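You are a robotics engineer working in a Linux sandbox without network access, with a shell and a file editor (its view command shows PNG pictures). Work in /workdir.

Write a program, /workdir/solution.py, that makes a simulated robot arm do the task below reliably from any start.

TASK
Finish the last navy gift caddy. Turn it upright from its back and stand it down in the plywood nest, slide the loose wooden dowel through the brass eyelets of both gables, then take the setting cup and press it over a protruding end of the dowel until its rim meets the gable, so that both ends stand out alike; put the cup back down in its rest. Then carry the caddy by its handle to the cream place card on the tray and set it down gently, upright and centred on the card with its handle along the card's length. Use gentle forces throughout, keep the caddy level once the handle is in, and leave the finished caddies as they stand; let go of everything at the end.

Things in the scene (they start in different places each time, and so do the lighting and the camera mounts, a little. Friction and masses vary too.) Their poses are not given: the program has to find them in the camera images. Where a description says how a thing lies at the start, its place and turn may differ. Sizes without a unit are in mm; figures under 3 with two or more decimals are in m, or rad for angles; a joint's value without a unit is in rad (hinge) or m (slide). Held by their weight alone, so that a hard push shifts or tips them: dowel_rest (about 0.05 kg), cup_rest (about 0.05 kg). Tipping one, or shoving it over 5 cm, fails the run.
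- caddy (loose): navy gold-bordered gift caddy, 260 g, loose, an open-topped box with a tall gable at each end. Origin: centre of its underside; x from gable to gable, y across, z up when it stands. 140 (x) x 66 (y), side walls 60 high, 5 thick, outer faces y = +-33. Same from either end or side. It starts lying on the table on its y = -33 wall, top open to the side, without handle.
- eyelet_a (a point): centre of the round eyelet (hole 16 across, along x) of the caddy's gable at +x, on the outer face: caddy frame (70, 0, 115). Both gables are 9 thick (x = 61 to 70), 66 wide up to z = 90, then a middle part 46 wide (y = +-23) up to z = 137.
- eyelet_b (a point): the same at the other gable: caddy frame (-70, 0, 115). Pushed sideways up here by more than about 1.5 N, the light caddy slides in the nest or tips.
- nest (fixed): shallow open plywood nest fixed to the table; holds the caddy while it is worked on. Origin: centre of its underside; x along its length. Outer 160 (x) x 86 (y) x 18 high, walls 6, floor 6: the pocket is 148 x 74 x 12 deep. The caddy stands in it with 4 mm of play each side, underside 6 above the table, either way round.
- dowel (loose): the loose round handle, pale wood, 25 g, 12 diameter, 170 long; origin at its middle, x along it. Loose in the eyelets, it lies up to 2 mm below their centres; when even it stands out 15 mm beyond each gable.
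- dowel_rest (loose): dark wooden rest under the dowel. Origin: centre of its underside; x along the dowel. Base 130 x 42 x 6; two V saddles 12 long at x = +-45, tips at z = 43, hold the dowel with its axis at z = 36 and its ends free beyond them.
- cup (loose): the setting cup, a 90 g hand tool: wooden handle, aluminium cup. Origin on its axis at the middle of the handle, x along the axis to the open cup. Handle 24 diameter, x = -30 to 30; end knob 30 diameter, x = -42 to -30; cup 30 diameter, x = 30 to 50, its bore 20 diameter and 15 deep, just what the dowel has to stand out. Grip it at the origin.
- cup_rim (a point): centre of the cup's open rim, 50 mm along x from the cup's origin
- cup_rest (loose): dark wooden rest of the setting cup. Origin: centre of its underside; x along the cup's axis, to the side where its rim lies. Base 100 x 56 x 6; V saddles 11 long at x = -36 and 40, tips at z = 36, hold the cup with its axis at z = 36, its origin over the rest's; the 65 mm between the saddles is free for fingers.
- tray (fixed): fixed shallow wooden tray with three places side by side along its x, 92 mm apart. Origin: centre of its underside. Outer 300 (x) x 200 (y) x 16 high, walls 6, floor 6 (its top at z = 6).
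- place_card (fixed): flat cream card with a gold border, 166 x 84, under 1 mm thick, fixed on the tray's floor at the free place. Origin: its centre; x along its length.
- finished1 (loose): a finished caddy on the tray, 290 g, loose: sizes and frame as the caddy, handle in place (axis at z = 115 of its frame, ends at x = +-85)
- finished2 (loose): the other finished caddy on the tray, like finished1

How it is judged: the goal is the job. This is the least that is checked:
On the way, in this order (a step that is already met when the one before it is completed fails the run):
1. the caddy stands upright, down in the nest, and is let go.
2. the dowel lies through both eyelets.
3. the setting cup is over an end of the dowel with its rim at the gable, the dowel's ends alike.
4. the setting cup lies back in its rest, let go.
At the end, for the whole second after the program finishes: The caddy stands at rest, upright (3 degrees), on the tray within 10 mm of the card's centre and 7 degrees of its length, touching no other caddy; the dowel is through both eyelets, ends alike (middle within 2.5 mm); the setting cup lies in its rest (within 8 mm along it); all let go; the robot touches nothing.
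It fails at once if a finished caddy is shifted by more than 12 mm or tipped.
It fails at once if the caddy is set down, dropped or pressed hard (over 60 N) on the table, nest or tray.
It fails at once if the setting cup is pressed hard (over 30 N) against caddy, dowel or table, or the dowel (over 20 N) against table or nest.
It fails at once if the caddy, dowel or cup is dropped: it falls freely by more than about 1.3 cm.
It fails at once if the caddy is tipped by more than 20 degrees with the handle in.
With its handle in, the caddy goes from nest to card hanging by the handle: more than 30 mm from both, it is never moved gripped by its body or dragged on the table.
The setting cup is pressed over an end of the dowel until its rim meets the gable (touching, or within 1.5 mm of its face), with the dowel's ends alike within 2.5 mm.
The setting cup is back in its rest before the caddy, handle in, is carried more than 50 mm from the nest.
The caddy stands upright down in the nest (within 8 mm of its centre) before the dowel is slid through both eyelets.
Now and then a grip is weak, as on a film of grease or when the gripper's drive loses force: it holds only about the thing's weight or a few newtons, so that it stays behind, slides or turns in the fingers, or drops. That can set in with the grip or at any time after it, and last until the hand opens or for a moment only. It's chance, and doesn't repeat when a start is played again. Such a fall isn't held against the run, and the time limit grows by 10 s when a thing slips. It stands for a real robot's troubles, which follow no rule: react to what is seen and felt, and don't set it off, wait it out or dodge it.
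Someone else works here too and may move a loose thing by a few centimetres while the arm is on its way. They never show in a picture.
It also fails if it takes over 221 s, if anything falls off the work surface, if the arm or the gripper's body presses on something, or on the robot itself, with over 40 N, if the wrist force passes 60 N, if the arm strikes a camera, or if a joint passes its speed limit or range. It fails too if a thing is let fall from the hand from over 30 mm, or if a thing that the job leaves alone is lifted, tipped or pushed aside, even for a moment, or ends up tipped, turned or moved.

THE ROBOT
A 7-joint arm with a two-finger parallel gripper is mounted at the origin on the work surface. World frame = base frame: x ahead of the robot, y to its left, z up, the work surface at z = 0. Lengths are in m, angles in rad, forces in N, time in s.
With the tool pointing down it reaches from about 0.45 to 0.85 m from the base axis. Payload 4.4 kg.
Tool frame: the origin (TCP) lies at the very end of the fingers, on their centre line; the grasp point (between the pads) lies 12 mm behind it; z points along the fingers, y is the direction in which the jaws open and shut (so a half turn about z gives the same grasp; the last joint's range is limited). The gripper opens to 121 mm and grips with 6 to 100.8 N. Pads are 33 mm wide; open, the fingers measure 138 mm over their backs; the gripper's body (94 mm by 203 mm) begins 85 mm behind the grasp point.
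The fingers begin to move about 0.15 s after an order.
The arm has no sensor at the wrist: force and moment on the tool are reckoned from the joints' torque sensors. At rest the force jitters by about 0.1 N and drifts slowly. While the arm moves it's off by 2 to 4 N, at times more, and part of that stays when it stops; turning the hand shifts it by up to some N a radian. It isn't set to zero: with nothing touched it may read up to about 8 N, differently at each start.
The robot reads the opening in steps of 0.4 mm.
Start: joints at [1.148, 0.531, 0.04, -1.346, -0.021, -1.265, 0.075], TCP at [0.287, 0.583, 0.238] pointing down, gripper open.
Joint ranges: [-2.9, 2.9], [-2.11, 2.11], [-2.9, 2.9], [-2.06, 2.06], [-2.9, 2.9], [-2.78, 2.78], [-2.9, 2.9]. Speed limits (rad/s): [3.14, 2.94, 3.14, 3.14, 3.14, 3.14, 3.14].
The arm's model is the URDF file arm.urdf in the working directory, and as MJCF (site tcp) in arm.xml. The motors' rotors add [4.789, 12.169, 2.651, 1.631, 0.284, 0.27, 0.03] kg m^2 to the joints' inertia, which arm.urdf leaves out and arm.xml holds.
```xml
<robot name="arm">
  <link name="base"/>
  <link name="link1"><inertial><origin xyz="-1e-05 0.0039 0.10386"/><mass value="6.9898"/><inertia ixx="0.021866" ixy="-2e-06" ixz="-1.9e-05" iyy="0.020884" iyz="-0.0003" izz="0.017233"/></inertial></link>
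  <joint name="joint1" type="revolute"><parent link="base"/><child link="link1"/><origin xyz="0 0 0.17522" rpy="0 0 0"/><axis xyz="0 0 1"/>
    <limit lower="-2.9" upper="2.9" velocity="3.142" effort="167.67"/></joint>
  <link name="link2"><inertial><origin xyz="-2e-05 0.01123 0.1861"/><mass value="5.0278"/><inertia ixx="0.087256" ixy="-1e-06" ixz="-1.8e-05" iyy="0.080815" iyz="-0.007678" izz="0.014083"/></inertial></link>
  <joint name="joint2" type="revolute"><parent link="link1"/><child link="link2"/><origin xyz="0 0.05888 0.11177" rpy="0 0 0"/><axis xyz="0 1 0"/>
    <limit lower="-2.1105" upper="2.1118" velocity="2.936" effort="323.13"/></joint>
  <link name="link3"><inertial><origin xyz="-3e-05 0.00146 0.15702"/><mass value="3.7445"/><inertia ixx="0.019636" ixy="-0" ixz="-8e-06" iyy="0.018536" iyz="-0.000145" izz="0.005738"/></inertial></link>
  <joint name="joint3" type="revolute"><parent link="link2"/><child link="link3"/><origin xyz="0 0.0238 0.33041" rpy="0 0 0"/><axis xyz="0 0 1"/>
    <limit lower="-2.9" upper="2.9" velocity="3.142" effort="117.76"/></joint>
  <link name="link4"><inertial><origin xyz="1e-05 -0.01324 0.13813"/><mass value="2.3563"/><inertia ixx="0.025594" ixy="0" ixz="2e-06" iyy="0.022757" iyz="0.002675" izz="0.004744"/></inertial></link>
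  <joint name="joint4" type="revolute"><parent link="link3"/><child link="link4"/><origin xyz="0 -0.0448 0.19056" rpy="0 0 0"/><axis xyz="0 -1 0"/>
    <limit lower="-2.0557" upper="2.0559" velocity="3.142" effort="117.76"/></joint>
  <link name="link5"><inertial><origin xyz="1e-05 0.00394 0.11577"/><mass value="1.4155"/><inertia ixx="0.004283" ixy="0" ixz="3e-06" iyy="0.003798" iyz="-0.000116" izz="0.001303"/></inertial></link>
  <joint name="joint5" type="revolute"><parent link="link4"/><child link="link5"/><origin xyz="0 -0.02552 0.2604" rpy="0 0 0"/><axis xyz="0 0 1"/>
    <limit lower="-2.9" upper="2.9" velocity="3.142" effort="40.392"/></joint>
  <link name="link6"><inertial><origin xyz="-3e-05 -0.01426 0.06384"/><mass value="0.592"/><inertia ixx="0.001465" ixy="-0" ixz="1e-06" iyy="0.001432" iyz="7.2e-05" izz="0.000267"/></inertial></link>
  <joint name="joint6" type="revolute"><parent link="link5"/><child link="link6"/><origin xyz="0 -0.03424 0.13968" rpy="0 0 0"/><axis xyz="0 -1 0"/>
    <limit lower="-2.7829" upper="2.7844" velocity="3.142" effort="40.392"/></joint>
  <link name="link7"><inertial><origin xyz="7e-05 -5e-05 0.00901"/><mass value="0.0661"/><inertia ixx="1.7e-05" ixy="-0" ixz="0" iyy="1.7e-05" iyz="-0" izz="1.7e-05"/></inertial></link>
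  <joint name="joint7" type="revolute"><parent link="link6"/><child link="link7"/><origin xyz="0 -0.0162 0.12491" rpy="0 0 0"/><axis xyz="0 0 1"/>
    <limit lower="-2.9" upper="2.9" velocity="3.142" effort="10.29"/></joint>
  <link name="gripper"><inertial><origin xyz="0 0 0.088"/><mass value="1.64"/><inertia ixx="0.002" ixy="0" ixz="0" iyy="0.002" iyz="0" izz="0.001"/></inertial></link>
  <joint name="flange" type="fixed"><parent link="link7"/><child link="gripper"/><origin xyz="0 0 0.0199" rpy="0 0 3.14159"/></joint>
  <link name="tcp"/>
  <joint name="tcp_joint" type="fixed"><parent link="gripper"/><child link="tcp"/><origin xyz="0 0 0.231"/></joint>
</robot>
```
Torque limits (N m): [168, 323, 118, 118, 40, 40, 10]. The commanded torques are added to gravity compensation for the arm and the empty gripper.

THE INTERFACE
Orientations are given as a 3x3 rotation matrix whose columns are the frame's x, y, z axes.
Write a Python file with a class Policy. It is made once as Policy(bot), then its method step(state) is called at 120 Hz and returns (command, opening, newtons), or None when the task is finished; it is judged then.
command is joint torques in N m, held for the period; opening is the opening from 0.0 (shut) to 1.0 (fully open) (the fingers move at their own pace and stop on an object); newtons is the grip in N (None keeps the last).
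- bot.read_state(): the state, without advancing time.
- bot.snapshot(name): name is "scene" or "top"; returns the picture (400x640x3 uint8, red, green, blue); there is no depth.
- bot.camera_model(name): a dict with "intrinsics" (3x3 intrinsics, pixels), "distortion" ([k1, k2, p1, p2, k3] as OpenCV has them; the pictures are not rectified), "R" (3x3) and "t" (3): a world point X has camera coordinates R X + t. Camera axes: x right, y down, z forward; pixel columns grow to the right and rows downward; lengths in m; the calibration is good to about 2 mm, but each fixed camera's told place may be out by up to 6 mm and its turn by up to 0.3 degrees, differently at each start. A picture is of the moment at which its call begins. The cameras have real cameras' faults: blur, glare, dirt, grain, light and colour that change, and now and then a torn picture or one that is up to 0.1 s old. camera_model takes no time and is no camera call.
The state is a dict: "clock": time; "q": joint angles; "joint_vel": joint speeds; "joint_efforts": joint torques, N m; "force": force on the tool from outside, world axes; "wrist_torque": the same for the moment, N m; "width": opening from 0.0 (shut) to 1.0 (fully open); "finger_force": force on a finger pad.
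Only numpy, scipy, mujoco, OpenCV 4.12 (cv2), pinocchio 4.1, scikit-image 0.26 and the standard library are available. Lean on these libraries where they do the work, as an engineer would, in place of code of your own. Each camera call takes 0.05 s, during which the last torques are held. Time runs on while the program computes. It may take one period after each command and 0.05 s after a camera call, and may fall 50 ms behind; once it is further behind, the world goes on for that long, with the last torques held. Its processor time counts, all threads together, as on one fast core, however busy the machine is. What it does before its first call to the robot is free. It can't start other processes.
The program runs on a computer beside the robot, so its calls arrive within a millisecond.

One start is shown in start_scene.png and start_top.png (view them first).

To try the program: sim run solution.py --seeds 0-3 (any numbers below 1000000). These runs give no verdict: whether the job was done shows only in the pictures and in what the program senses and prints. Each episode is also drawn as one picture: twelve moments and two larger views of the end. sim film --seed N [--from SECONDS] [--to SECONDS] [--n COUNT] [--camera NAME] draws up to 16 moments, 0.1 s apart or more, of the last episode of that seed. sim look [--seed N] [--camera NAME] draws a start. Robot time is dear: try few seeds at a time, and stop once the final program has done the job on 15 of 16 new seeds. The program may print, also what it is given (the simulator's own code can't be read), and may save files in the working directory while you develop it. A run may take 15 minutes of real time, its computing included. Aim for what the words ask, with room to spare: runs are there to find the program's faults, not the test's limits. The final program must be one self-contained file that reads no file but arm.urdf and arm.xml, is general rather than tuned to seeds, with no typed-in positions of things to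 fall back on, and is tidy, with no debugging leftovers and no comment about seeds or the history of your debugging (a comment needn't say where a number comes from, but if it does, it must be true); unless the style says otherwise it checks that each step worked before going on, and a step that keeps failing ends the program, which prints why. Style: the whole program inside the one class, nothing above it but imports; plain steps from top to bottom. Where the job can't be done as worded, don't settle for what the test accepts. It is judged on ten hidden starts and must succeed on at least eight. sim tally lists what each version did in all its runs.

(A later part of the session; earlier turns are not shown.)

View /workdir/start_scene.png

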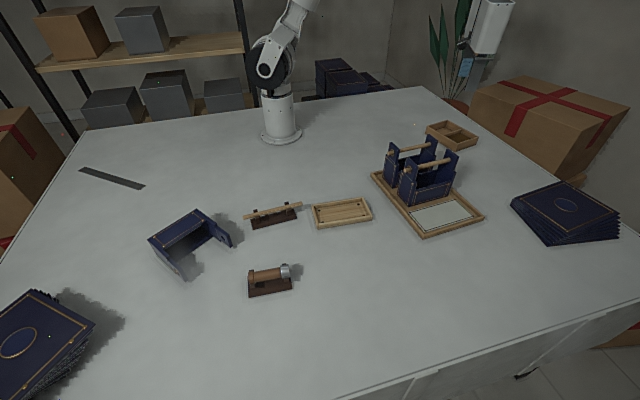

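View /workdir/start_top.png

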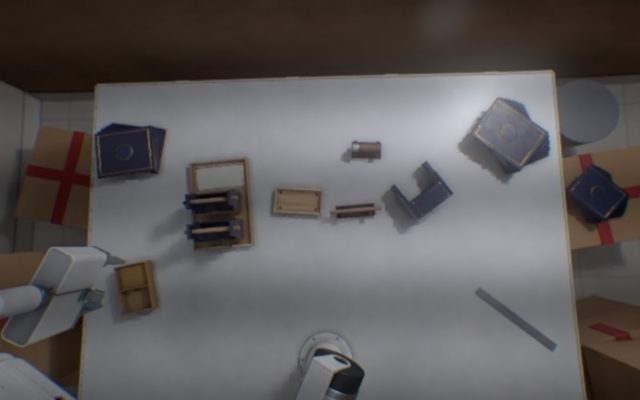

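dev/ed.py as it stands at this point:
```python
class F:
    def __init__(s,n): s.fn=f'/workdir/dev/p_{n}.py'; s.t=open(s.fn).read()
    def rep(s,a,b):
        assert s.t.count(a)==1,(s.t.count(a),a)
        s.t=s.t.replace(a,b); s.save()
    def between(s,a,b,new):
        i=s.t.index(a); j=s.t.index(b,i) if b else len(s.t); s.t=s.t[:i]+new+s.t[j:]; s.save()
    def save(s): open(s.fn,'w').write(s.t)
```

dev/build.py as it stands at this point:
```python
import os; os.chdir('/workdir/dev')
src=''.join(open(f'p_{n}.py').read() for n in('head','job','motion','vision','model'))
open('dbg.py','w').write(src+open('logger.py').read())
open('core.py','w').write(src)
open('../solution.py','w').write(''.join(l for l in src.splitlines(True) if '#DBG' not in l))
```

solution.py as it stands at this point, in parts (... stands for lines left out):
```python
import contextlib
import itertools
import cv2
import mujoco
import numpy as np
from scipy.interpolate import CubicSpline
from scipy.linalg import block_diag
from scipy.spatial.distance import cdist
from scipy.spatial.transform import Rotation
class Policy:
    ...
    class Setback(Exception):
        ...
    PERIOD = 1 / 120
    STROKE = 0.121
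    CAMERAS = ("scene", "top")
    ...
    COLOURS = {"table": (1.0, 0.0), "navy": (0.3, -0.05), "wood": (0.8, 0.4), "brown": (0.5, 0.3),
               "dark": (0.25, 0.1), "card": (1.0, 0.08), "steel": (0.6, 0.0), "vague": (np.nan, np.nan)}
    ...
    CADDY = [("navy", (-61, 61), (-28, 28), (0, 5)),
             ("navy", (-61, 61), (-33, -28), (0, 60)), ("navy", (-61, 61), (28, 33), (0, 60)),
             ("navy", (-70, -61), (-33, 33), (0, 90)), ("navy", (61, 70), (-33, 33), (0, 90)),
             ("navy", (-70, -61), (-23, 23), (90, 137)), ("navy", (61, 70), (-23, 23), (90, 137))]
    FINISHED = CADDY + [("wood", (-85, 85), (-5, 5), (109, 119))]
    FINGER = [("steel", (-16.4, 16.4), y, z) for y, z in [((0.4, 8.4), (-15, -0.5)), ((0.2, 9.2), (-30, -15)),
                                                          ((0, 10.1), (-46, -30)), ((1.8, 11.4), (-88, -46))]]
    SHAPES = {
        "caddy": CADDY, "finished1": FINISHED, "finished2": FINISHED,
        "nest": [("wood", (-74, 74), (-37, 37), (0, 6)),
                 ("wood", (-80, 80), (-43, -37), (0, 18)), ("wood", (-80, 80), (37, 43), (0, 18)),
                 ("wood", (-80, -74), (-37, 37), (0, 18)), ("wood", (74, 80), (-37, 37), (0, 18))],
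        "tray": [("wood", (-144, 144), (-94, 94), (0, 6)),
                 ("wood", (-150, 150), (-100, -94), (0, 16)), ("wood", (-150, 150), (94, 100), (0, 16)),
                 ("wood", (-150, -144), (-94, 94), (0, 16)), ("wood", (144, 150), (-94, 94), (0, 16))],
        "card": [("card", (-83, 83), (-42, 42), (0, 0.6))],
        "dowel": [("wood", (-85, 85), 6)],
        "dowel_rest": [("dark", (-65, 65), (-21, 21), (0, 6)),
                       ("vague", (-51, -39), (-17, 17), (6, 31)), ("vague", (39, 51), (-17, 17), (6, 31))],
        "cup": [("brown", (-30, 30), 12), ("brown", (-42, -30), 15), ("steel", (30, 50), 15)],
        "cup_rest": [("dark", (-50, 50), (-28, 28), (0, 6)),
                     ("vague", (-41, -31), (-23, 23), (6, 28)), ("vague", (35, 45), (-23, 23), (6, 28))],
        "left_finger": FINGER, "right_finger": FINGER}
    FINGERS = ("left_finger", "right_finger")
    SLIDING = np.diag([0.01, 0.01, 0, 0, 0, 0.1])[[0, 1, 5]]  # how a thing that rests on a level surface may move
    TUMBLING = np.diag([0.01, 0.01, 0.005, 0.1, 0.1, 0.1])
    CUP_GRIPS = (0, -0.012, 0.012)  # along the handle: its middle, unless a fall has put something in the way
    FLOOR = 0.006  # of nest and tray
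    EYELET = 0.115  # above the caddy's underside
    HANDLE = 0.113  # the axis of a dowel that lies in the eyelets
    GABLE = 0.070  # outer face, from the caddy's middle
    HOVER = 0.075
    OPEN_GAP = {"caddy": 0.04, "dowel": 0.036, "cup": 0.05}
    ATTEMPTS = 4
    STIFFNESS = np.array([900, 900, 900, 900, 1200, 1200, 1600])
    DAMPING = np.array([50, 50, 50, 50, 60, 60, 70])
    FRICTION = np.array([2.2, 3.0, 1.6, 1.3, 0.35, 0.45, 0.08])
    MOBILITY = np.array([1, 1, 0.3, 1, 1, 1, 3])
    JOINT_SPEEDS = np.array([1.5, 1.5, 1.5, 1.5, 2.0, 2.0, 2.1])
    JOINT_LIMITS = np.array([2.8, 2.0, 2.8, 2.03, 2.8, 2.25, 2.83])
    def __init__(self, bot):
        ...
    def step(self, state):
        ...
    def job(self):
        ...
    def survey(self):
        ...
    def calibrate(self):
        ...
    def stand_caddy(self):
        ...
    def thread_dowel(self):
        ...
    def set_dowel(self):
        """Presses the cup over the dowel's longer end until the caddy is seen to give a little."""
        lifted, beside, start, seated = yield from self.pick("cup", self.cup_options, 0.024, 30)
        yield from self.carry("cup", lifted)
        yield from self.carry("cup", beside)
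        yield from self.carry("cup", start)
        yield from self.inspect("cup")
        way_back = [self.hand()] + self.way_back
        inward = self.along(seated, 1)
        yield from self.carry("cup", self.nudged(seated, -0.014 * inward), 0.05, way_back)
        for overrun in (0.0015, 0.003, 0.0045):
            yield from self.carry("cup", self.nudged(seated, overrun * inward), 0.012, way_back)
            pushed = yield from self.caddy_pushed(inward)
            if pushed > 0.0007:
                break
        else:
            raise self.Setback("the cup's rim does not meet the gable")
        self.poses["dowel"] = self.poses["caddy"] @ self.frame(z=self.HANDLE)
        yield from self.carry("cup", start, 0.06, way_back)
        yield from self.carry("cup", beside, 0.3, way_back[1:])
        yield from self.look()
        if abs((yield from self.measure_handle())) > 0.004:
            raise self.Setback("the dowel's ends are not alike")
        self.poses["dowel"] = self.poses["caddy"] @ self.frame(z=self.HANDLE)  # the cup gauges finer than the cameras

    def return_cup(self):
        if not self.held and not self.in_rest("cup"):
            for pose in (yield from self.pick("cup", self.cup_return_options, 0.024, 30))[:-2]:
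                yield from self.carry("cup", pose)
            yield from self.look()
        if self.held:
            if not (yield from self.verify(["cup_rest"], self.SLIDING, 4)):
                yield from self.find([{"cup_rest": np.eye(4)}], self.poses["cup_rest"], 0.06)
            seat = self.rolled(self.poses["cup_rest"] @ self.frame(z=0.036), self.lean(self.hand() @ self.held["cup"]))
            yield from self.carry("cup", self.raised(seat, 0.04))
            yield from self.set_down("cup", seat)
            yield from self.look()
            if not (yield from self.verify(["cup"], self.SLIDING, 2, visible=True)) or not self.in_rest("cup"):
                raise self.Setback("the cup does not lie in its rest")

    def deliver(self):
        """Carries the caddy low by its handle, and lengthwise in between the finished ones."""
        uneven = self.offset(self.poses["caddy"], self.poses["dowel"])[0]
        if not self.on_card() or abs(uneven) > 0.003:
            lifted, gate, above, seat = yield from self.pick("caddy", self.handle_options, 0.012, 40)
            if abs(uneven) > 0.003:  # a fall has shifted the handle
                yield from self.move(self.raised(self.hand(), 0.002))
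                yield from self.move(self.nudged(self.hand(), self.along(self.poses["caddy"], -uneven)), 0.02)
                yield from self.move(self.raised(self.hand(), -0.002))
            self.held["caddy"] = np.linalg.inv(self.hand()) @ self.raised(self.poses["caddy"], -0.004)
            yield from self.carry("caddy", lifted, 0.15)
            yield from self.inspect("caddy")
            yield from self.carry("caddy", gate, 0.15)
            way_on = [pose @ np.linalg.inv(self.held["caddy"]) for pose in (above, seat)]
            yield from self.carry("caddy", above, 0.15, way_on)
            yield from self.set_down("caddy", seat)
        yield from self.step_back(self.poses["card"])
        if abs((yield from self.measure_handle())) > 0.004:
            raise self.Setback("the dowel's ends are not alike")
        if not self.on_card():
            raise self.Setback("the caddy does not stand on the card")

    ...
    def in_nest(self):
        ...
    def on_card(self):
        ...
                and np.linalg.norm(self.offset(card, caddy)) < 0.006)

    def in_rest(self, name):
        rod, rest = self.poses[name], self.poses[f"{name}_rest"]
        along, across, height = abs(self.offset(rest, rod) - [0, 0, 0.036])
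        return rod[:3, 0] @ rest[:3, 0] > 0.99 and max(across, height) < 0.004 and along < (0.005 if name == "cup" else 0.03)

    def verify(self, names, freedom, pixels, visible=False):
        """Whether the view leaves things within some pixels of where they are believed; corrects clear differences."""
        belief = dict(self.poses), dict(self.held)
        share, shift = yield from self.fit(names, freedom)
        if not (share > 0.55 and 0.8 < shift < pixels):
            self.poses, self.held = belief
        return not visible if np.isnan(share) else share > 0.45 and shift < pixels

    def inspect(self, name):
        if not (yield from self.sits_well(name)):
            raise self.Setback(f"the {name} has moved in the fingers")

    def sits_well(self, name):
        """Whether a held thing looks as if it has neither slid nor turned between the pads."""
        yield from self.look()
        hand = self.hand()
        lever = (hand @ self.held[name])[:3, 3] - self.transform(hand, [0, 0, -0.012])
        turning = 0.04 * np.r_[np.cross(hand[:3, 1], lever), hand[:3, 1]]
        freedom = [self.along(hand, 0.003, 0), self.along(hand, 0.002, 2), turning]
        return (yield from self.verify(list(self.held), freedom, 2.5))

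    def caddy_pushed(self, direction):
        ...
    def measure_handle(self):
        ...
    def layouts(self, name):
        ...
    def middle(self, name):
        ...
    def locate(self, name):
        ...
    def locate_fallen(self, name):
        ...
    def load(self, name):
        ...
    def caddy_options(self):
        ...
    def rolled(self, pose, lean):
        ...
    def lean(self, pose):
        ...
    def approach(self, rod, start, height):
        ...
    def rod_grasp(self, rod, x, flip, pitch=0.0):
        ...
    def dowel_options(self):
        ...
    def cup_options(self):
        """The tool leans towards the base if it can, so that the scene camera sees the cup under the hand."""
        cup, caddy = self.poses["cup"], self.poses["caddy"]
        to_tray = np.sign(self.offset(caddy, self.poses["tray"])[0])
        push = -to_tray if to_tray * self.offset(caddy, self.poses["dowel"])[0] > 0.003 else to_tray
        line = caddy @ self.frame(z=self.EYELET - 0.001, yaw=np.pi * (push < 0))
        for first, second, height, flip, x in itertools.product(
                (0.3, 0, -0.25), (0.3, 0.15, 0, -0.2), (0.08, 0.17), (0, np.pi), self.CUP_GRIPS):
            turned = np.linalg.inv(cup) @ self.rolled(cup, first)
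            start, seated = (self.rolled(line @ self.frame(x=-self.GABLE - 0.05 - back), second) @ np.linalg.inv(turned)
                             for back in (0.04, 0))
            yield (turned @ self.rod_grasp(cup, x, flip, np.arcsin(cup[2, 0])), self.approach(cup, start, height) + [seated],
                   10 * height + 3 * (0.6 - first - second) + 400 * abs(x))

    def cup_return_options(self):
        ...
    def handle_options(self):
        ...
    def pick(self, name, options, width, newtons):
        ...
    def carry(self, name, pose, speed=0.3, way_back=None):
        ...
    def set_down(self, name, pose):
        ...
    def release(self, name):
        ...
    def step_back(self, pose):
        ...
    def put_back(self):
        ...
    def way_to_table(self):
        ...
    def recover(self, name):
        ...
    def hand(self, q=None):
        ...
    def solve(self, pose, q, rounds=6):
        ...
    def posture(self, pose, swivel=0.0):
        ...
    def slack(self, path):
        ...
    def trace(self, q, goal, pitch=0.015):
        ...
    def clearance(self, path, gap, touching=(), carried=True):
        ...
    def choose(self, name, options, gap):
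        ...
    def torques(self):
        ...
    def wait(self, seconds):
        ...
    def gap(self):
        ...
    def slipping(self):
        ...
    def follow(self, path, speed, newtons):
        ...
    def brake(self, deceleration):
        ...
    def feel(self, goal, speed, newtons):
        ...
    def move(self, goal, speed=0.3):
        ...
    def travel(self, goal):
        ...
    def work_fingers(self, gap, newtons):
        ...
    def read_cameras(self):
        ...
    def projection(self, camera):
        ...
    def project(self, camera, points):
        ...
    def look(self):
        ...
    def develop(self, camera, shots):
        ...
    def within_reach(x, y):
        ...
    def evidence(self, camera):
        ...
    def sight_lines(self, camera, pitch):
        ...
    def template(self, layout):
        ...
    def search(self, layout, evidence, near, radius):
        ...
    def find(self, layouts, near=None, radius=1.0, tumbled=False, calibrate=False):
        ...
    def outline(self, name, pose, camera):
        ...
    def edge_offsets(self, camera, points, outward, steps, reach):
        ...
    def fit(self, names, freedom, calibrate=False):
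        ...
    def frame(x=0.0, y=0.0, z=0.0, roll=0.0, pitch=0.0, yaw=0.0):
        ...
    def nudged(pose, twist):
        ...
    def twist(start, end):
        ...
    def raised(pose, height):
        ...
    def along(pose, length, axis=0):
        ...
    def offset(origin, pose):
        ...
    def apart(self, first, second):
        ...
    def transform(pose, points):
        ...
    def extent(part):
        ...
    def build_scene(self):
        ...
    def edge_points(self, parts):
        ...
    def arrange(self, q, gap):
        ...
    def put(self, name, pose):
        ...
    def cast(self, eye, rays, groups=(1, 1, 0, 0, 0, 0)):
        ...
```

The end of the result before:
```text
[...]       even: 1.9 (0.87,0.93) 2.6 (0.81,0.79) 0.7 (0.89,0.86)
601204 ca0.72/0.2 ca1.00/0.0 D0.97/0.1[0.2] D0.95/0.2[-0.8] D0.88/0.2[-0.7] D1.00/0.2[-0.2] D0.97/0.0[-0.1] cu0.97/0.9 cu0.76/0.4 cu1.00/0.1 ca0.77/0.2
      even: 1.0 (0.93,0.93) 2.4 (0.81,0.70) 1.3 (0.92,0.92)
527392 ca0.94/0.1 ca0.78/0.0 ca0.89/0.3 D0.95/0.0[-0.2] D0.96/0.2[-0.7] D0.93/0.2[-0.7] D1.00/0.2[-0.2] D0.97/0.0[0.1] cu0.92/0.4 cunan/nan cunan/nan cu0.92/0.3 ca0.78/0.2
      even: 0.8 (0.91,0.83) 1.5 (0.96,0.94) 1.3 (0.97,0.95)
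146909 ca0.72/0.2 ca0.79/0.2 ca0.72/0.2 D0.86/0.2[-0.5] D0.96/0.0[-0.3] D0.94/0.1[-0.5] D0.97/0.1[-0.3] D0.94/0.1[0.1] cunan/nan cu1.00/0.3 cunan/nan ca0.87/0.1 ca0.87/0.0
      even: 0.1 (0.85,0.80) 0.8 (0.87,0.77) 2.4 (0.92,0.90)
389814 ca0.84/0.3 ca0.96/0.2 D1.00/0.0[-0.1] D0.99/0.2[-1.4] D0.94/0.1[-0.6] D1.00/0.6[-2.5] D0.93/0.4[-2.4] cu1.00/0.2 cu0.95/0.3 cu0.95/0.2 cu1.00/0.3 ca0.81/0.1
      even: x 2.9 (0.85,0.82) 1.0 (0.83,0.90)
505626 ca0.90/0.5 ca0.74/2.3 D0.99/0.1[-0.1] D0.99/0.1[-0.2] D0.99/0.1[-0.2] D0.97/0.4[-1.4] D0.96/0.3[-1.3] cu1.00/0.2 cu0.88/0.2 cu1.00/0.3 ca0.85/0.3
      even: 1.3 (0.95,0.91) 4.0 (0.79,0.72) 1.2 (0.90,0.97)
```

```bash
cd /workdir/dev; python - <<'E'
from ed import F
j=F('job')
j.between("    def verify","    def inspect",'''    def verify(self, names, freedom, pixels, visible=False, ignore=0.8):
        """Whether things are seen where they are believed, or clearly within some pixels of it and then corrected.

        Differences of fewer pixels than ignore are left alone. Hidden things pass unless they ought to be visible.
        """
        belief = dict(self.poses), dict(self.held)
        share, shift = yield from self.fit(names, freedom)
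        clear = share > 0.78 and shift < pixels
        if not clear or shift < ignore:
            self.poses, self.held = belief
        return not visible if np.isnan(share) else clear or share > 0.45 and shift < 1.2

''')
j.rep("freedom, 2.5))",'freedom, 2.5, ignore=0 if name == "dowel" else 0.8))')
j.t=j.t.replace("self.measure_handle())) > 0.004","self.measure_handle())) > self.SEEN_UNEVEN").replace("abs(uneven) > 0.003","abs(uneven) > self.SEEN_UNEVEN").replace('self.poses["dowel"])[0] > 0.003','self.poses["dowel"])[0] > self.SEEN_UNEVEN'); j.save()
j.rep('''            yield from self.set_down("cup", seat)
            yield from self.look()
            if not (yield from self.verify(["cup"], self.SLIDING, 2, visible=True)) or not self.in_rest("cup"):''','''            yield from self.set_down("cup", seat)
            yield from self.step_back(seat)
            if not (yield from self.verify(["cup"], self.SLIDING, 2, visible=True)) or not self.in_rest("cup"):''')
h=F('head'); h.rep("    HOVER =","    SEEN_UNEVEN = 0.005  # the least shift of the dowel in its eyelets that the cameras tell for certain\n    HOVER =")
E
python build.py; T=17 python rl.py 967969 | head -12; python rl.py 967969 caddy 17 34 .3
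```

View /tmp/m.png

```text
18.4 gap 8.892 44.998
19.4 fit caddy 3 0.809 0.016 114 [-0.   -1.39  0.26 -7.    0.    0.  ]
25.0 fit caddy 3 0.946 1.917 132 [   0.01  -12.02    0.71 -100.36   -0.04    0.02]
28.6 set down caddy 0.162
33.1 fit caddy 3 0.972 0.117 77 [ 0.27 -0.07  0.    0.    0.    6.14]
33.1 DONE stand the caddy in the nest
35.1 plan dowel 5.690 [ 0.2   0.73 -0.62 -1.68  0.33 -1.1   0.97] [[0.0, 0.247, -0.969], [-0.079, 0.003, -0.012]]
37.1 fit dowel_rest 3 0.982 0.096 122 [0.29 0.13 0.   0.   0.   2.13]
37.1 fit dowel_rest 3 0.557 0.549 150 [-1.52 -1.59  0.    0.    0.    2.31]
37.2 fit dowel_rest 3 0.598 0.988 116 [-0.11 -3.28  0.    0.    0.    0.52]
37.2 find ['dowel_rest', 'dowel'] [((0.98), 0.58), ((0.56), 0.5), ((0.6), 0.44)]
37.2 fit dowel 1 0.993 0.037 68 [-0.1  0.   0.   0.   0.   0. ]
```

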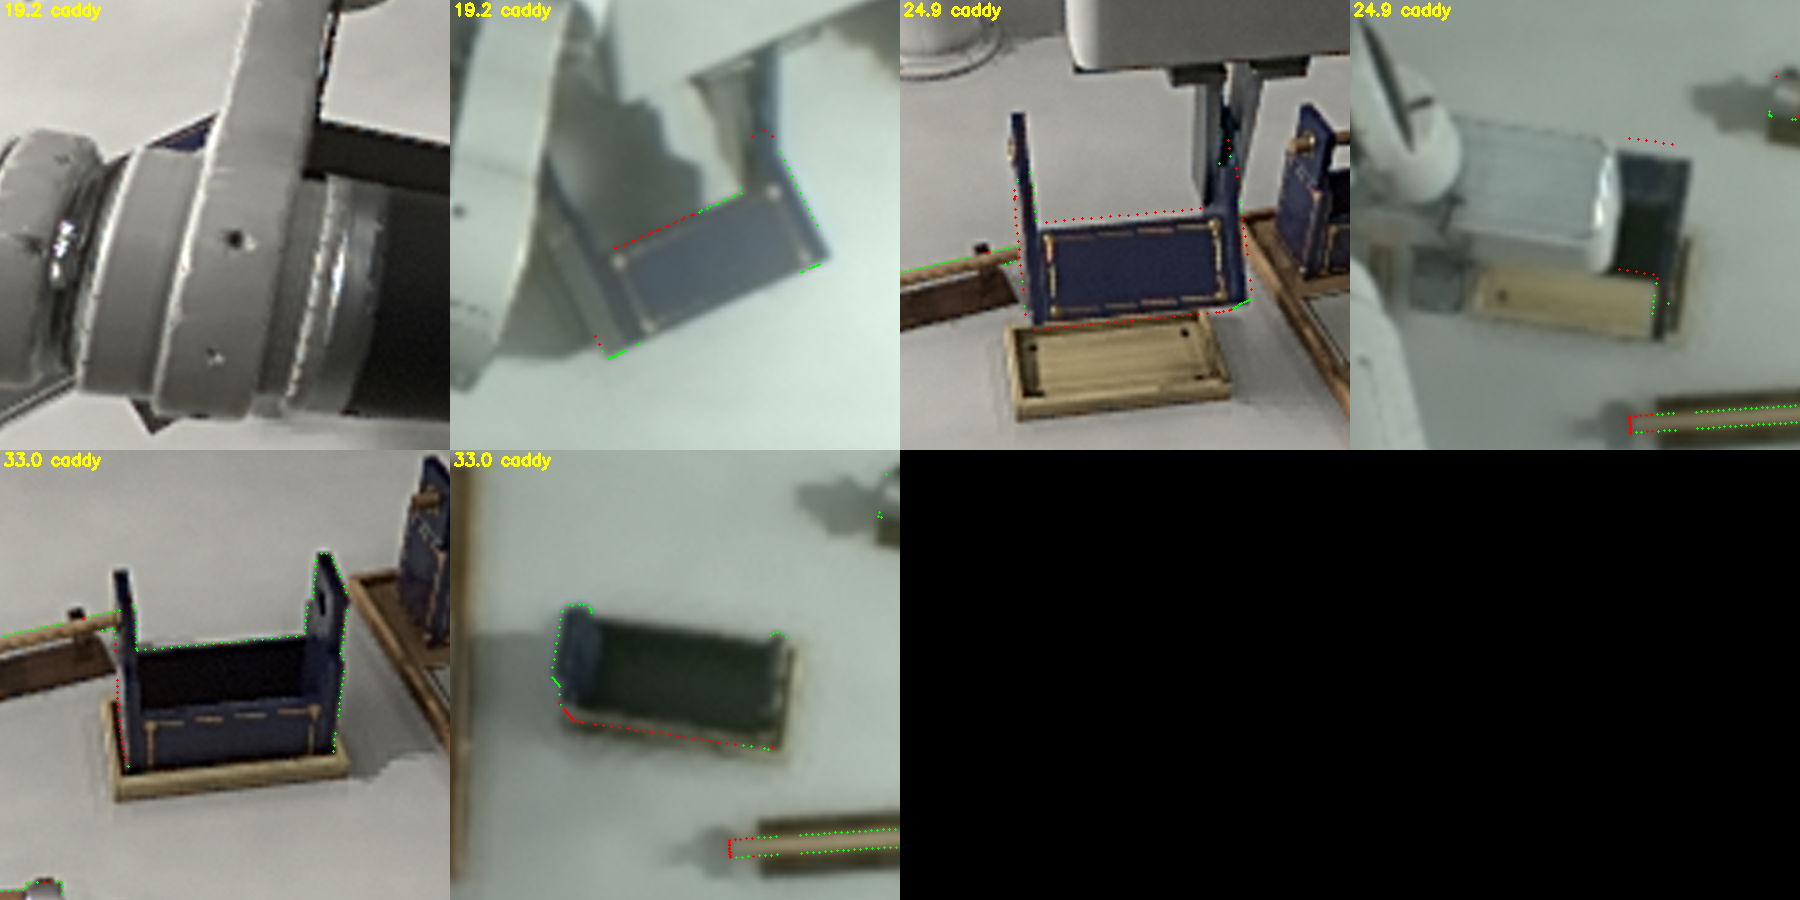

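```bash
cd /workdir && python dev/build.py; wc solution.py; sed -n 1,480p solution.py
```

```bash
cd /workdir && sed -n 481,800p solution.py
```

```bash
cd /workdir && sed -n 801,1300p solution.py
```

```text
 1224  7756 69619 solution.py
import contextlib
import itertools

import cv2
import mujoco
import numpy as np
from scipy.interpolate import CubicSpline
from scipy.linalg import block_diag
from scipy.spatial.distance import cdist
from scipy.spatial.transform import Rotation


class Policy:
    """Finishes the gift caddy: stands it in the nest, threads and sets its handle, takes it to the card.

    job() lists the steps. Whatever takes time is a generator that yields once per control period.
    Poses are 4x4 matrices in the world frame; lengths are in metres, except in SHAPES.
    """

    class Setback(Exception):
        """A step did not work out and has to be tried again."""

    PERIOD = 1 / 120
    STROKE = 0.121
    CAMERAS = ("scene", "top")

    # Brightness and warmth (red minus blue) of each material, relative to the table's colour.
    # Parts whose shape or colour is only vaguely known block the view, but their edges are not used.
    COLOURS = {"table": (1.0, 0.0), "navy": (0.3, -0.05), "wood": (0.8, 0.4), "brown": (0.5, 0.3),
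               "dark": (0.25, 0.1), "card": (1.0, 0.08), "steel": (0.6, 0.0), "vague": (np.nan, np.nan)}

    # Parts in mm: (material, x range, y range, z range) is a box, (material, x range, radius) a rod.
    CADDY = [("navy", (-61, 61), (-28, 28), (0, 5)),
             ("navy", (-61, 61), (-33, -28), (0, 60)), ("navy", (-61, 61), (28, 33), (0, 60)),
             ("navy", (-70, -61), (-33, 33), (0, 90)), ("navy", (61, 70), (-33, 33), (0, 90)),
             ("navy", (-70, -61), (-23, 23), (90, 137)), ("navy", (61, 70), (-23, 23), (90, 137))]
    FINISHED = CADDY + [("wood", (-85, 85), (-5, 5), (109, 119))]
    FINGER = [("steel", (-16.4, 16.4), y, z) for y, z in [((0.4, 8.4), (-15, -0.5)), ((0.2, 9.2), (-30, -15)),
                                                          ((0, 10.1), (-46, -30)), ((1.8, 11.4), (-88, -46))]]
    SHAPES = {
        "caddy": CADDY, "finished1": FINISHED, "finished2": FINISHED,
        "nest": [("wood", (-74, 74), (-37, 37), (0, 6)),
                 ("wood", (-80, 80), (-43, -37), (0, 18)), ("wood", (-80, 80), (37, 43), (0, 18)),
                 ("wood", (-80, -74), (-37, 37), (0, 18)), ("wood", (74, 80), (-37, 37), (0, 18))],
        "tray": [("wood", (-144, 144), (-94, 94), (0, 6)),
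                 ("wood", (-150, 150), (-100, -94), (0, 16)), ("wood", (-150, 150), (94, 100), (0, 16)),
                 ("wood", (-150, -144), (-94, 94), (0, 16)), ("wood", (144, 150), (-94, 94), (0, 16))],
        "card": [("card", (-83, 83), (-42, 42), (0, 0.6))],
        "dowel": [("wood", (-85, 85), 6)],
        "dowel_rest": [("dark", (-65, 65), (-21, 21), (0, 6)),
                       ("vague", (-51, -39), (-17, 17), (6, 31)), ("vague", (39, 51), (-17, 17), (6, 31))],
        "cup": [("brown", (-30, 30), 12), ("brown", (-42, -30), 15), ("steel", (30, 50), 15)],
        "cup_rest": [("dark", (-50, 50), (-28, 28), (0, 6)),
                     ("vague", (-41, -31), (-23, 23), (6, 28)), ("vague", (35, 45), (-23, 23), (6, 28))],
        "left_finger": FINGER, "right_finger": FINGER}
    FINGERS = ("left_finger", "right_finger")

    SLIDING = np.diag([0.01, 0.01, 0, 0, 0, 0.1])[[0, 1, 5]]  # how a thing that rests on a level surface may move
    TUMBLING = np.diag([0.01, 0.01, 0.005, 0.1, 0.1, 0.1])
    CUP_GRIPS = (0, -0.012, 0.012)  # along the handle: its middle, unless a fall has put something in the way
    FLOOR = 0.006  # of nest and tray
    EYELET = 0.115  # above the caddy's underside
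    HANDLE = 0.113  # the axis of a dowel that lies in the eyelets
    GABLE = 0.070  # outer face, from the caddy's middle
    SEEN_UNEVEN = 0.005  # the least shift of the dowel in its eyelets that the cameras tell for certain
    HOVER = 0.075
    OPEN_GAP = {"caddy": 0.04, "dowel": 0.036, "cup": 0.05}
    ATTEMPTS = 4

    STIFFNESS = np.array([900, 900, 900, 900, 1200, 1200, 1600])
    DAMPING = np.array([50, 50, 50, 50, 60, 60, 70])
    FRICTION = np.array([2.2, 3.0, 1.6, 1.3, 0.35, 0.45, 0.08])
    MOBILITY = np.array([1, 1, 0.3, 1, 1, 1, 3])
    JOINT_SPEEDS = np.array([1.5, 1.5, 1.5, 1.5, 2.0, 2.0, 2.1])
    JOINT_LIMITS = np.array([2.8, 2.0, 2.8, 2.03, 2.8, 2.25, 2.83])

    def __init__(self, bot):
        cv2.setNumThreads(1)
        self.bot = bot
        self.arm = mujoco.MjModel.from_xml_path("arm.xml")
        self.arm_data = mujoco.MjData(self.arm)
        self.read_cameras()
        self.build_scene()
        self.poses = {}  # where the things are believed to be
        self.held = {}  # the things in the hand, in the tool frame
        self.threaded = False
        self.way_back = []  # tool poses that lead a held thing to a safe place
        self.view = self.overview = self.caddy_start = None
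        self.photographing = False
        self.state = bot.read_state()
        self.home = self.state["q"].copy()
        self.target, self.speed, self.acceleration = self.home.copy(), np.zeros(7), np.zeros(7)
        self.integral = np.zeros(7)
        self.force = self.state["force"].copy()
        self.opening, self.newtons, self.gripped_gap = 1.0, 20.0, None
        self.steps = self.job()

    def step(self, state):
        self.state = state
        self.force += 0.25 * (state["force"] - self.force)
        self.speed, self.acceleration = np.zeros(7), np.zeros(7)
        try:
            next(self.steps)
        except StopIteration:
            return None
        return self.torques(), self.opening, self.newtons

    # ------------------------------------------------------------------ the job

    def job(self):
        for title, action, thing in [("find the things", self.survey, None),
                                     ("calibrate the cameras", self.calibrate, None),
                                     ("stand the caddy in the nest", self.stand_caddy, "caddy"),
                                     ("slide the dowel through the eyelets", self.thread_dowel, "dowel"),
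                                     ("set the dowel with the cup", self.set_dowel, "cup"),
                                     ("put the cup back", self.return_cup, "cup"),
                                     ("carry the caddy to the card", self.deliver, "caddy")]:
            for attempt in range(self.ATTEMPTS):
                try:
                    if attempt and thing:
                        yield from self.recover(thing)
                    yield from action()
                    break
                except self.Setback as setback:
                    print(f"{self.state['clock']:.1f} s: trying to {title}, but {setback}.")
            else:
                print(f"Stopped: could not {title} in {self.ATTEMPTS} attempts.")
                if self.held:
                    yield from self.put_back()
                return
        print(f"{self.state['clock']:.1f} s: the finished caddy stands on the card.")

    def survey(self):
        """Finds everything, bringing the two cameras to agree with each other on the way."""
        places = [self.frame(x=x, z=self.FLOOR, yaw=np.pi / 2) for x in (-0.092, 0, 0.092)]
        trays = [dict(zip(("tray", "card", "finished1", "finished2"), [np.eye(4)] + places[i:] + places[:i]))
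                 for i in (0, 1)]
        yield from self.look()
        for layouts in [trays, [{"nest": np.eye(4)}]] + [self.layouts(name)[:1] for name in ("cup", "dowel", "caddy")]:
            if not (yield from self.find(layouts, calibrate=True)):
                raise self.Setback(f"the {next(iter(layouts[0]))} is not to be seen")
        self.overview = self.view

    def calibrate(self):
        """Shows the cameras the fingers, whose place is known, and measures the things again."""
        x, y, _ = self.poses["nest"][:3, 3]
        shown = 0
        for ahead, yaw, roll in [(0.11, 0, 0), (0.11, 0, 0.8), (0.06, -np.pi / 2, 0.8)]:
            q = self.posture(self.frame(x + ahead, y - 0.02, 0.11, roll=roll) @ self.frame(roll=np.pi, yaw=yaw))
            if q is not None:
                yield from self.travel(q)
                yield from self.look()
                share, _ = yield from self.fit(self.FINGERS, [], calibrate=True)
                shown += share > 0.5
        if not shown:
            raise self.Setback("the fingers are not to be seen")
        self.view = self.overview
        for names in (["tray", "card"], ["finished1"], ["finished2"], ["nest"], ["caddy"],
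                      ["dowel_rest", "dowel"], ["cup_rest", "cup"]):
            yield from self.fit(names, self.SLIDING)
        yield from self.fit(["dowel"], [self.along(self.poses["dowel"], 0.005)])
        self.caddy_start = self.poses["caddy"]

    def stand_caddy(self):
        """Pinches a gable with the tool leaning one way, and leans it the other way to turn the caddy upright."""
        for _ in range(3):
            if self.in_nest():
                return
            lifted, *turning, above, seat = yield from self.pick("caddy", self.caddy_options, 0.009, 45)
            yield from self.carry("caddy", lifted)
            yield from self.inspect("caddy")
            for pose in turning:
                yield from self.carry("caddy", pose)
            yield from self.inspect("caddy")
            yield from self.carry("caddy", above)
            yield from self.set_down("caddy", seat)
            yield from self.step_back(seat)
            if not (yield from self.verify(["caddy"], self.SLIDING, 4, visible=True)):
                raise self.Setback("the caddy does not stand where it was put")
        if not self.in_nest():
            raise self.Setback("the caddy does not get to the nest")

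    def thread_dowel(self):
        """Holds the dowel by one end and slides it in until the fingers are close to the gable."""
        if self.threaded:
            return
        lifted, beside, start, through = yield from self.pick("dowel", self.dowel_options, 0.012, 30)
        yield from self.carry("dowel", lifted)
        yield from self.inspect("dowel")
        yield from self.carry("dowel", beside)
        yield from self.carry("dowel", start)
        way_back = [self.hand()] + self.way_back
        inward = self.twist(start, through) / self.apart(start, through)
        for gable in (0.012, 0.143):  # the way from the start to each gable
            yield from self.carry("dowel", self.nudged(start, inward * (gable - 0.012)), 0.12, way_back)
            yield from self.inspect("dowel")
            yield from self.carry("dowel", self.nudged(start, inward * (gable - 0.005)), 0.04, way_back)
            yield from self.carry("dowel", self.nudged(start, inward * (gable + 0.006)), 0.02, way_back)
            if (yield from self.caddy_pushed(inward)) > 0.003:
                raise self.Setback("the dowel missed an eyelet")
        yield from self.carry("dowel", self.raised(through, -0.001), 0.02, way_back)
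        yield from self.release("dowel")
        self.threaded = True
        yield from self.step_back(through)
        yield from self.measure_handle()

    def set_dowel(self):
        """Presses the cup over the dowel's longer end until the caddy is seen to give a little."""
        lifted, beside, start, seated = yield from self.pick("cup", self.cup_options, 0.024, 30)
        yield from self.carry("cup", lifted)
        yield from self.carry("cup", beside)
        yield from self.carry("cup", start)
        yield from self.inspect("cup")
        way_back = [self.hand()] + self.way_back
        inward = self.along(seated, 1)
        yield from self.carry("cup", self.nudged(seated, -0.014 * inward), 0.05, way_back)
        for overrun in (0.0015, 0.003, 0.0045):
            yield from self.carry("cup", self.nudged(seated, overrun * inward), 0.012, way_back)
            pushed = yield from self.caddy_pushed(inward)
            if pushed > 0.0007:
                break
        else:
            raise self.Setback("the cup's rim does not meet the gable")
        self.poses["dowel"] = self.poses["caddy"] @ self.frame(z=self.HANDLE)
        yield from self.carry("cup", start, 0.06, way_back)
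        yield from self.carry("cup", beside, 0.3, way_back[1:])
        yield from self.look()
        if abs((yield from self.measure_handle())) > self.SEEN_UNEVEN:
            raise self.Setback("the dowel's ends are not alike")
        self.poses["dowel"] = self.poses["caddy"] @ self.frame(z=self.HANDLE)  # the cup gauges finer than the cameras

    def return_cup(self):
        if not self.held and not self.in_rest("cup"):
            for pose in (yield from self.pick("cup", self.cup_return_options, 0.024, 30))[:-2]:
                yield from self.carry("cup", pose)
            yield from self.look()
        if self.held:
            if not (yield from self.verify(["cup_rest"], self.SLIDING, 4)):
                yield from self.find([{"cup_rest": np.eye(4)}], self.poses["cup_rest"], 0.06)
            seat = self.rolled(self.poses["cup_rest"] @ self.frame(z=0.036), self.lean(self.hand() @ self.held["cup"]))
            yield from self.carry("cup", self.raised(seat, 0.04))
            yield from self.set_down("cup", seat)
            yield from self.step_back(seat)
            if not (yield from self.verify(["cup"], self.SLIDING, 2, visible=True)) or not self.in_rest("cup"):
                raise self.Setback("the cup does not lie in its rest")

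    def deliver(self):
        """Carries the caddy low by its handle, and lengthwise in between the finished ones."""
        uneven = self.offset(self.poses["caddy"], self.poses["dowel"])[0]
        if not self.on_card() or abs(uneven) > self.SEEN_UNEVEN:
            lifted, gate, above, seat = yield from self.pick("caddy", self.handle_options, 0.012, 40)
            if abs(uneven) > self.SEEN_UNEVEN:  # a fall has shifted the handle
                yield from self.move(self.raised(self.hand(), 0.002))
                yield from self.move(self.nudged(self.hand(), self.along(self.poses["caddy"], -uneven)), 0.02)
                yield from self.move(self.raised(self.hand(), -0.002))
            self.held["caddy"] = np.linalg.inv(self.hand()) @ self.raised(self.poses["caddy"], -0.004)
            yield from self.carry("caddy", lifted, 0.15)
            yield from self.inspect("caddy")
            yield from self.carry("caddy", gate, 0.15)
            way_on = [pose @ np.linalg.inv(self.held["caddy"]) for pose in (above, seat)]
            yield from self.carry("caddy", above, 0.15, way_on)
            yield from self.set_down("caddy", seat)
        yield from self.step_back(self.poses["card"])
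        if abs((yield from self.measure_handle())) > self.SEEN_UNEVEN:
            raise self.Setback("the dowel's ends are not alike")
        if not self.on_card():
            raise self.Setback("the caddy does not stand on the card")

    # ------------------------------------------------------------------ checks

    def in_nest(self):
        caddy, nest = self.poses["caddy"], self.poses["nest"]
        return (caddy[2, 2] > np.cos(0.035) and abs(caddy[:3, 0] @ nest[:3, 0]) > np.cos(0.08)
                and np.linalg.norm(self.offset(nest, caddy) - [0, 0, self.FLOOR]) < 0.006)

    def on_card(self):
        caddy, card = self.poses["caddy"], self.poses["card"]
        return (caddy[2, 2] > np.cos(0.035) and abs(caddy[:3, 0] @ card[:3, 0]) > np.cos(0.07)
                and np.linalg.norm(self.offset(card, caddy)) < 0.006)

    def in_rest(self, name):
        rod, rest = self.poses[name], self.poses[f"{name}_rest"]
        along, across, height = abs(self.offset(rest, rod) - [0, 0, 0.036])
        return rod[:3, 0] @ rest[:3, 0] > 0.99 and max(across, height) < 0.004 and along < (0.005 if name == "cup" else 0.03)

    def verify(self, names, freedom, pixels, visible=False, ignore=0.8):
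        """Whether things are seen where they are believed, or clearly within some pixels of it and then corrected.

        Differences of fewer pixels than ignore are left alone. Hidden things pass unless they ought to be visible.
        """
        belief = dict(self.poses), dict(self.held)
        share, shift = yield from self.fit(names, freedom)
        clear = share > 0.78 and shift < pixels
        if not clear or shift < ignore:
            self.poses, self.held = belief
        return not visible if np.isnan(share) else clear or share > 0.45 and shift < 1.2

    def inspect(self, name):
        if not (yield from self.sits_well(name)):
            raise self.Setback(f"the {name} has moved in the fingers")

    def sits_well(self, name):
        """Whether a held thing looks as if it has neither slid nor turned between the pads."""
        yield from self.look()
        hand = self.hand()
        lever = (hand @ self.held[name])[:3, 3] - self.transform(hand, [0, 0, -0.012])
        turning = 0.04 * np.r_[np.cross(hand[:3, 1], lever), hand[:3, 1]]
        freedom = [self.along(hand, 0.003, 0), self.along(hand, 0.002, 2), turning]
        return (yield from self.verify(list(self.held), freedom, 2.5, ignore=0 if name == "dowel" else 0.8))

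    def caddy_pushed(self, direction):
        """How far the caddy's eyelets are seen to have given way in a direction."""
        yield from self.look()
        standing = self.poses["caddy"]
        tipping = 0.01 * np.r_[0, 0, 0.07, np.cross([0, 0, 1], direction[:3])]
        yield from self.fit(["caddy"], [0.004 * direction, tipping])
        moved, self.poses["caddy"] = self.poses["caddy"], standing
        eyelets = [0, 0, self.EYELET]
        return (self.transform(moved, eyelets) - self.transform(standing, eyelets)) @ direction[:3]

    def measure_handle(self):
        """Checks in the view that the dowel lies in the eyelets; returns how far its middle is off the caddy's."""
        believed = self.offset(self.poses["caddy"], self.poses["dowel"])[0]
        self.poses["dowel"] = self.poses["caddy"] @ self.frame(x=believed, z=self.HANDLE)
        caddy_share, _ = yield from self.fit(["caddy", "dowel"], self.SLIDING)
        dowel_share, _ = yield from self.fit(["dowel"], [self.along(self.poses["caddy"], 0.006)])
        if caddy_share < 0.45 or dowel_share < 0.35:
            raise self.Setback("the dowel is not seen in the eyelets")
        return self.offset(self.poses["caddy"], self.poses["dowel"])[0]

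    def layouts(self, name):
        """The ways in which a loose thing may rest, flat or propped on something, the way it starts first."""
        if name == "dowel":
            fallen = [self.frame(z=0.006), self.frame(z=0.02, pitch=0.16)]
        elif name == "cup":
            fallen = [self.frame(z=0.017), self.frame(z=0.032, pitch=0.3), self.frame(z=0.032, pitch=-0.3)]
        else:
            standing = [self.frame(z=self.FLOOR), self.frame(), self.frame(z=0.011, roll=0.2), self.frame(z=0.01, pitch=0.09)]
            if self.threaded:
                return [{name: pose, "dowel": pose @ self.frame(z=self.HANDLE)} for pose in standing]
            lying = [self.frame(y=0.05, z=0.033, roll=np.pi / 2), self.frame(y=0.05, z=0.032, roll=np.pi / 2 - 0.3),
                     self.frame(x=-0.05, z=0.07, pitch=np.pi / 2)]
            return [{name: pose} for pose in lying + standing]
        return [{f"{name}_rest": np.eye(4), name: self.frame(z=0.036)}] + [{name: pose} for pose in fallen]

    def middle(self, name):
        """The point of the table under a thing's middle."""
        return self.frame(*self.transform(self.poses[name], [0, 0, 0.05 * (name == "caddy")])[:2])

    def locate(self, name):
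        """Whether a loose thing is found in the view, resting as before near where it was."""
        parts = self.load(name)
        if name != "caddy" and self.in_rest(name):
            parts.insert(0, f"{name}_rest")
        middle = self.middle(name)
        found = yield from self.find([{part: np.linalg.inv(middle) @ self.poses[part] for part in parts}], middle, 0.06)
        if found and name == "dowel":
            yield from self.fit([name], [self.along(self.poses[name], 0.005)])
        return found

    def locate_fallen(self, name):
        """Finds a thing that may have fallen, however it has come to rest."""
        if not (yield from self.find(self.layouts(name), self.middle(name), 0.3, tumbled=True)):
            raise self.Setback(f"the {name} is not to be seen")
        if name == "dowel":
            yield from self.fit([name], [self.along(self.poses[name], 0.005)])

    # ------------------------------------------------------------------ ways to take hold of and move each thing

    def load(self, name):
        """What moves when a thing is moved."""
        return [name, "dowel"] if name == "caddy" and self.threaded else [name]

    def caddy_options(self):
        """To the nest at once or, after an awkward fall, first back to where it lay at the start."""
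        caddy = self.poses["caddy"]
        seats = [(self.poses["nest"] @ self.frame(z=self.FLOOR, yaw=turn), 0) for turn in (0, np.pi)]
        if self.apart(caddy, self.caddy_start) > 0.03:
            seats += [(self.caddy_start @ self.frame(yaw=turn), 8) for turn in (0, np.pi)]
        for (seat, penalty), side, lean, flip in itertools.product(
                seats, (-1, 1), np.radians([0, 30, -30, 40, -40, 50, -50, 60, -60, 90, -90, 110, -110]), (0, np.pi)):
            grasp = (self.frame(x=side * (self.GABLE - 0.0045), z=0.088, roll=lean)
                     @ self.frame(z=-0.012, roll=np.pi, yaw=np.pi / 2 + flip))
            start, end = caddy @ grasp, self.raised(seat @ grasp, 0.035)
            if start[2, 2] > (0.1 if abs(caddy[2, 0]) > 0.9 else -0.45) or end[2, 2] > -0.45:
                continue
            # With the tool pointing down, it is swung round over its own place and then taken across.
            hanging = [self.frame(*pose[:2, 3], 0.155, roll=np.pi, yaw=np.arctan2(pose[1, 1], pose[0, 1]) + np.pi / 2)
                       @ np.linalg.inv(grasp) for pose in (start, end)]
            swung = hanging[1].copy()
            swung[:2, 3] = hanging[0][:2, 3]
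            yield (grasp, [self.raised(caddy, 0.025), hanging[0], swung, hanging[1], self.raised(seat, 0.035), seat],
                   penalty + sum(2 * (1 - pose[2, 2] ** 2) ** 2 for pose in (start, end)))

    def rolled(self, pose, lean):
        """A rod's pose, turned about its axis so that its z leans from upright towards the robot's base."""
        level = self.frame(*pose[:3, 3], pitch=-np.arcsin(pose[2, 0]), yaw=np.arctan2(pose[1, 0], pose[0, 0]))
        return level @ self.frame(roll=lean * np.sign(level[:3, 1] @ level[:3, 3]))

    def lean(self, pose):
        return np.arcsin(pose[2, 1]) * np.sign(pose[:3, 1] @ pose[:3, 3])

    def approach(self, rod, start, height):
        """Lifts a rod off its support and takes it beside a start pose, to which it then moves sideways."""
        across = np.cross([0, 0, 1], start[:3, 0])
        beside = self.nudged(start, np.r_[across * (across @ (rod[:3, 3] - start[:3, 3])), 0, 0, 0])
        return [self.raised(rod, height - 0.012 - rod[2, 3]), self.raised(beside, height - beside[2, 3]), start]

    def rod_grasp(self, rod, x, flip, pitch=0.0):
        return self.frame(x=x, pitch=pitch) @ self.frame(z=-min(0.012, rod[2, 3] - 0.0015), roll=np.pi, yaw=flip)

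    def dowel_options(self):
        dowel, caddy = self.poses["dowel"], self.poses["caddy"]
        for first, second, height, end, flip in itertools.product(
                (0, -0.25, -0.45), (0.2, 0, -0.2), (0.075, 0.17), (0, np.pi), (0, np.pi)):
            turned = np.linalg.inv(dowel) @ self.rolled(dowel @ self.frame(yaw=end), first)
            line = caddy @ self.frame(z=self.EYELET, yaw=np.pi * (self.offset(caddy, self.poses["tray"])[0] < 0))
            start, through = (self.rolled(line @ self.frame(x=x), second) @ np.linalg.inv(turned) for x in (-0.167, -0.009))
            yield (turned @ self.rod_grasp(dowel, -0.0795, flip), self.approach(dowel, start, height) + [through],
                   10 * height - first + 3 * (0.2 - second))

    def cup_options(self):
        """The tool leans towards the base if it can, so that the scene camera sees the cup under the hand."""
        cup, caddy = self.poses["cup"], self.poses["caddy"]
        to_tray = np.sign(self.offset(caddy, self.poses["tray"])[0])
        push = -to_tray if to_tray * self.offset(caddy, self.poses["dowel"])[0] > self.SEEN_UNEVEN else to_tray
        line = caddy @ self.frame(z=self.EYELET - 0.001, yaw=np.pi * (push < 0))
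        for first, second, height, flip, x in itertools.product(
                (0.3, 0, -0.25), (0.3, 0.15, 0, -0.2), (0.08, 0.17), (0, np.pi), self.CUP_GRIPS):
            turned = np.linalg.inv(cup) @ self.rolled(cup, first)
            start, seated = (self.rolled(line @ self.frame(x=-self.GABLE - 0.05 - back), second) @ np.linalg.inv(turned)
                             for back in (0.04, 0))
            yield (turned @ self.rod_grasp(cup, x, flip, np.arcsin(cup[2, 0])), self.approach(cup, start, height) + [seated],
                   10 * height + 3 * (0.6 - first - second) + 400 * abs(x))

    def cup_return_options(self):
        cup, seat = self.poses["cup"], self.poses["cup_rest"] @ self.frame(z=0.036)
        for lean, height, flip, x in itertools.product((0, -0.25, 0.25), (0.08, 0.17), (0, np.pi), self.CUP_GRIPS):
            turned = np.linalg.inv(cup) @ self.rolled(cup, lean)
            route = [self.raised(pose, height - pose[2, 3]) for pose in (cup, seat)] + [self.raised(seat, 0.04), seat]
            yield turned @ self.rod_grasp(cup, x, flip, np.arcsin(cup[2, 0])), route, 10 * height + abs(lean) + 400 * abs(x)

    def handle_options(self):
        caddy, card = self.poses["caddy"], self.poses["card"]
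        if caddy[:3, 0] @ card[:3, 0] < 0:
            card = card @ self.frame(yaw=np.pi)
        gate = card @ self.frame(x=np.clip(self.offset(card, caddy)[0], -0.2, 0.2))
        for height, lean, flip in itertools.product((0.043, 0.07, 0.16), (0, -0.25, -0.45), (0, np.pi)):
            handle = self.rolled(caddy @ self.frame(x=self.offset(caddy, self.poses["dowel"])[0], z=self.HANDLE), lean)
            grasp = np.linalg.inv(caddy) @ handle @ self.frame(z=-0.02, roll=np.pi, yaw=flip)
            route = [self.raised(pose, height - pose[2, 3]) for pose in (caddy, gate, card)]
            yield grasp, route + [card], 30 * height - lean

    # ------------------------------------------------------------------ picking up, putting down, recovering

    def pick(self, name, options, width, newtons):
        """Reaches for a thing, makes sure from close by that it is still there, and grips it; returns its route."""
        gap, settled = self.OPEN_GAP[name], False
        for _ in range(4):
            grasp, route, above = yield from self.choose(name, options(), gap)
            self.opening = gap / self.STROKE
            yield from self.travel(above)
            belief = dict(self.poses)
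            yield from self.look()
            found = yield from self.locate(name)
            moved, self.poses = self.apart(belief[name], self.poses[name]), dict(belief)
            if settled or found and moved < 0.005:
                break
            yield from self.step_back(belief[name])
            if not (yield from self.locate(name)):
                raise self.Setback(f"the {name} is gone from its place")
            settled = self.apart(belief[name], self.poses[name]) < 0.005
        else:
            raise self.Setback(f"the {name} does not keep still")
        yield from self.move(self.poses[name] @ grasp, 0.15)
        yield from self.work_fingers(0, newtons)
        self.held = {part: np.linalg.inv(self.hand()) @ self.poses[part] for part in self.load(name)}
        self.gripped_gap, self.way_back = self.gap(), [self.hand()]
        if abs(self.gap() - width) > 0.002 or self.slipping():
            raise self.Setback(f"the fingers have no hold of the {name}")
```

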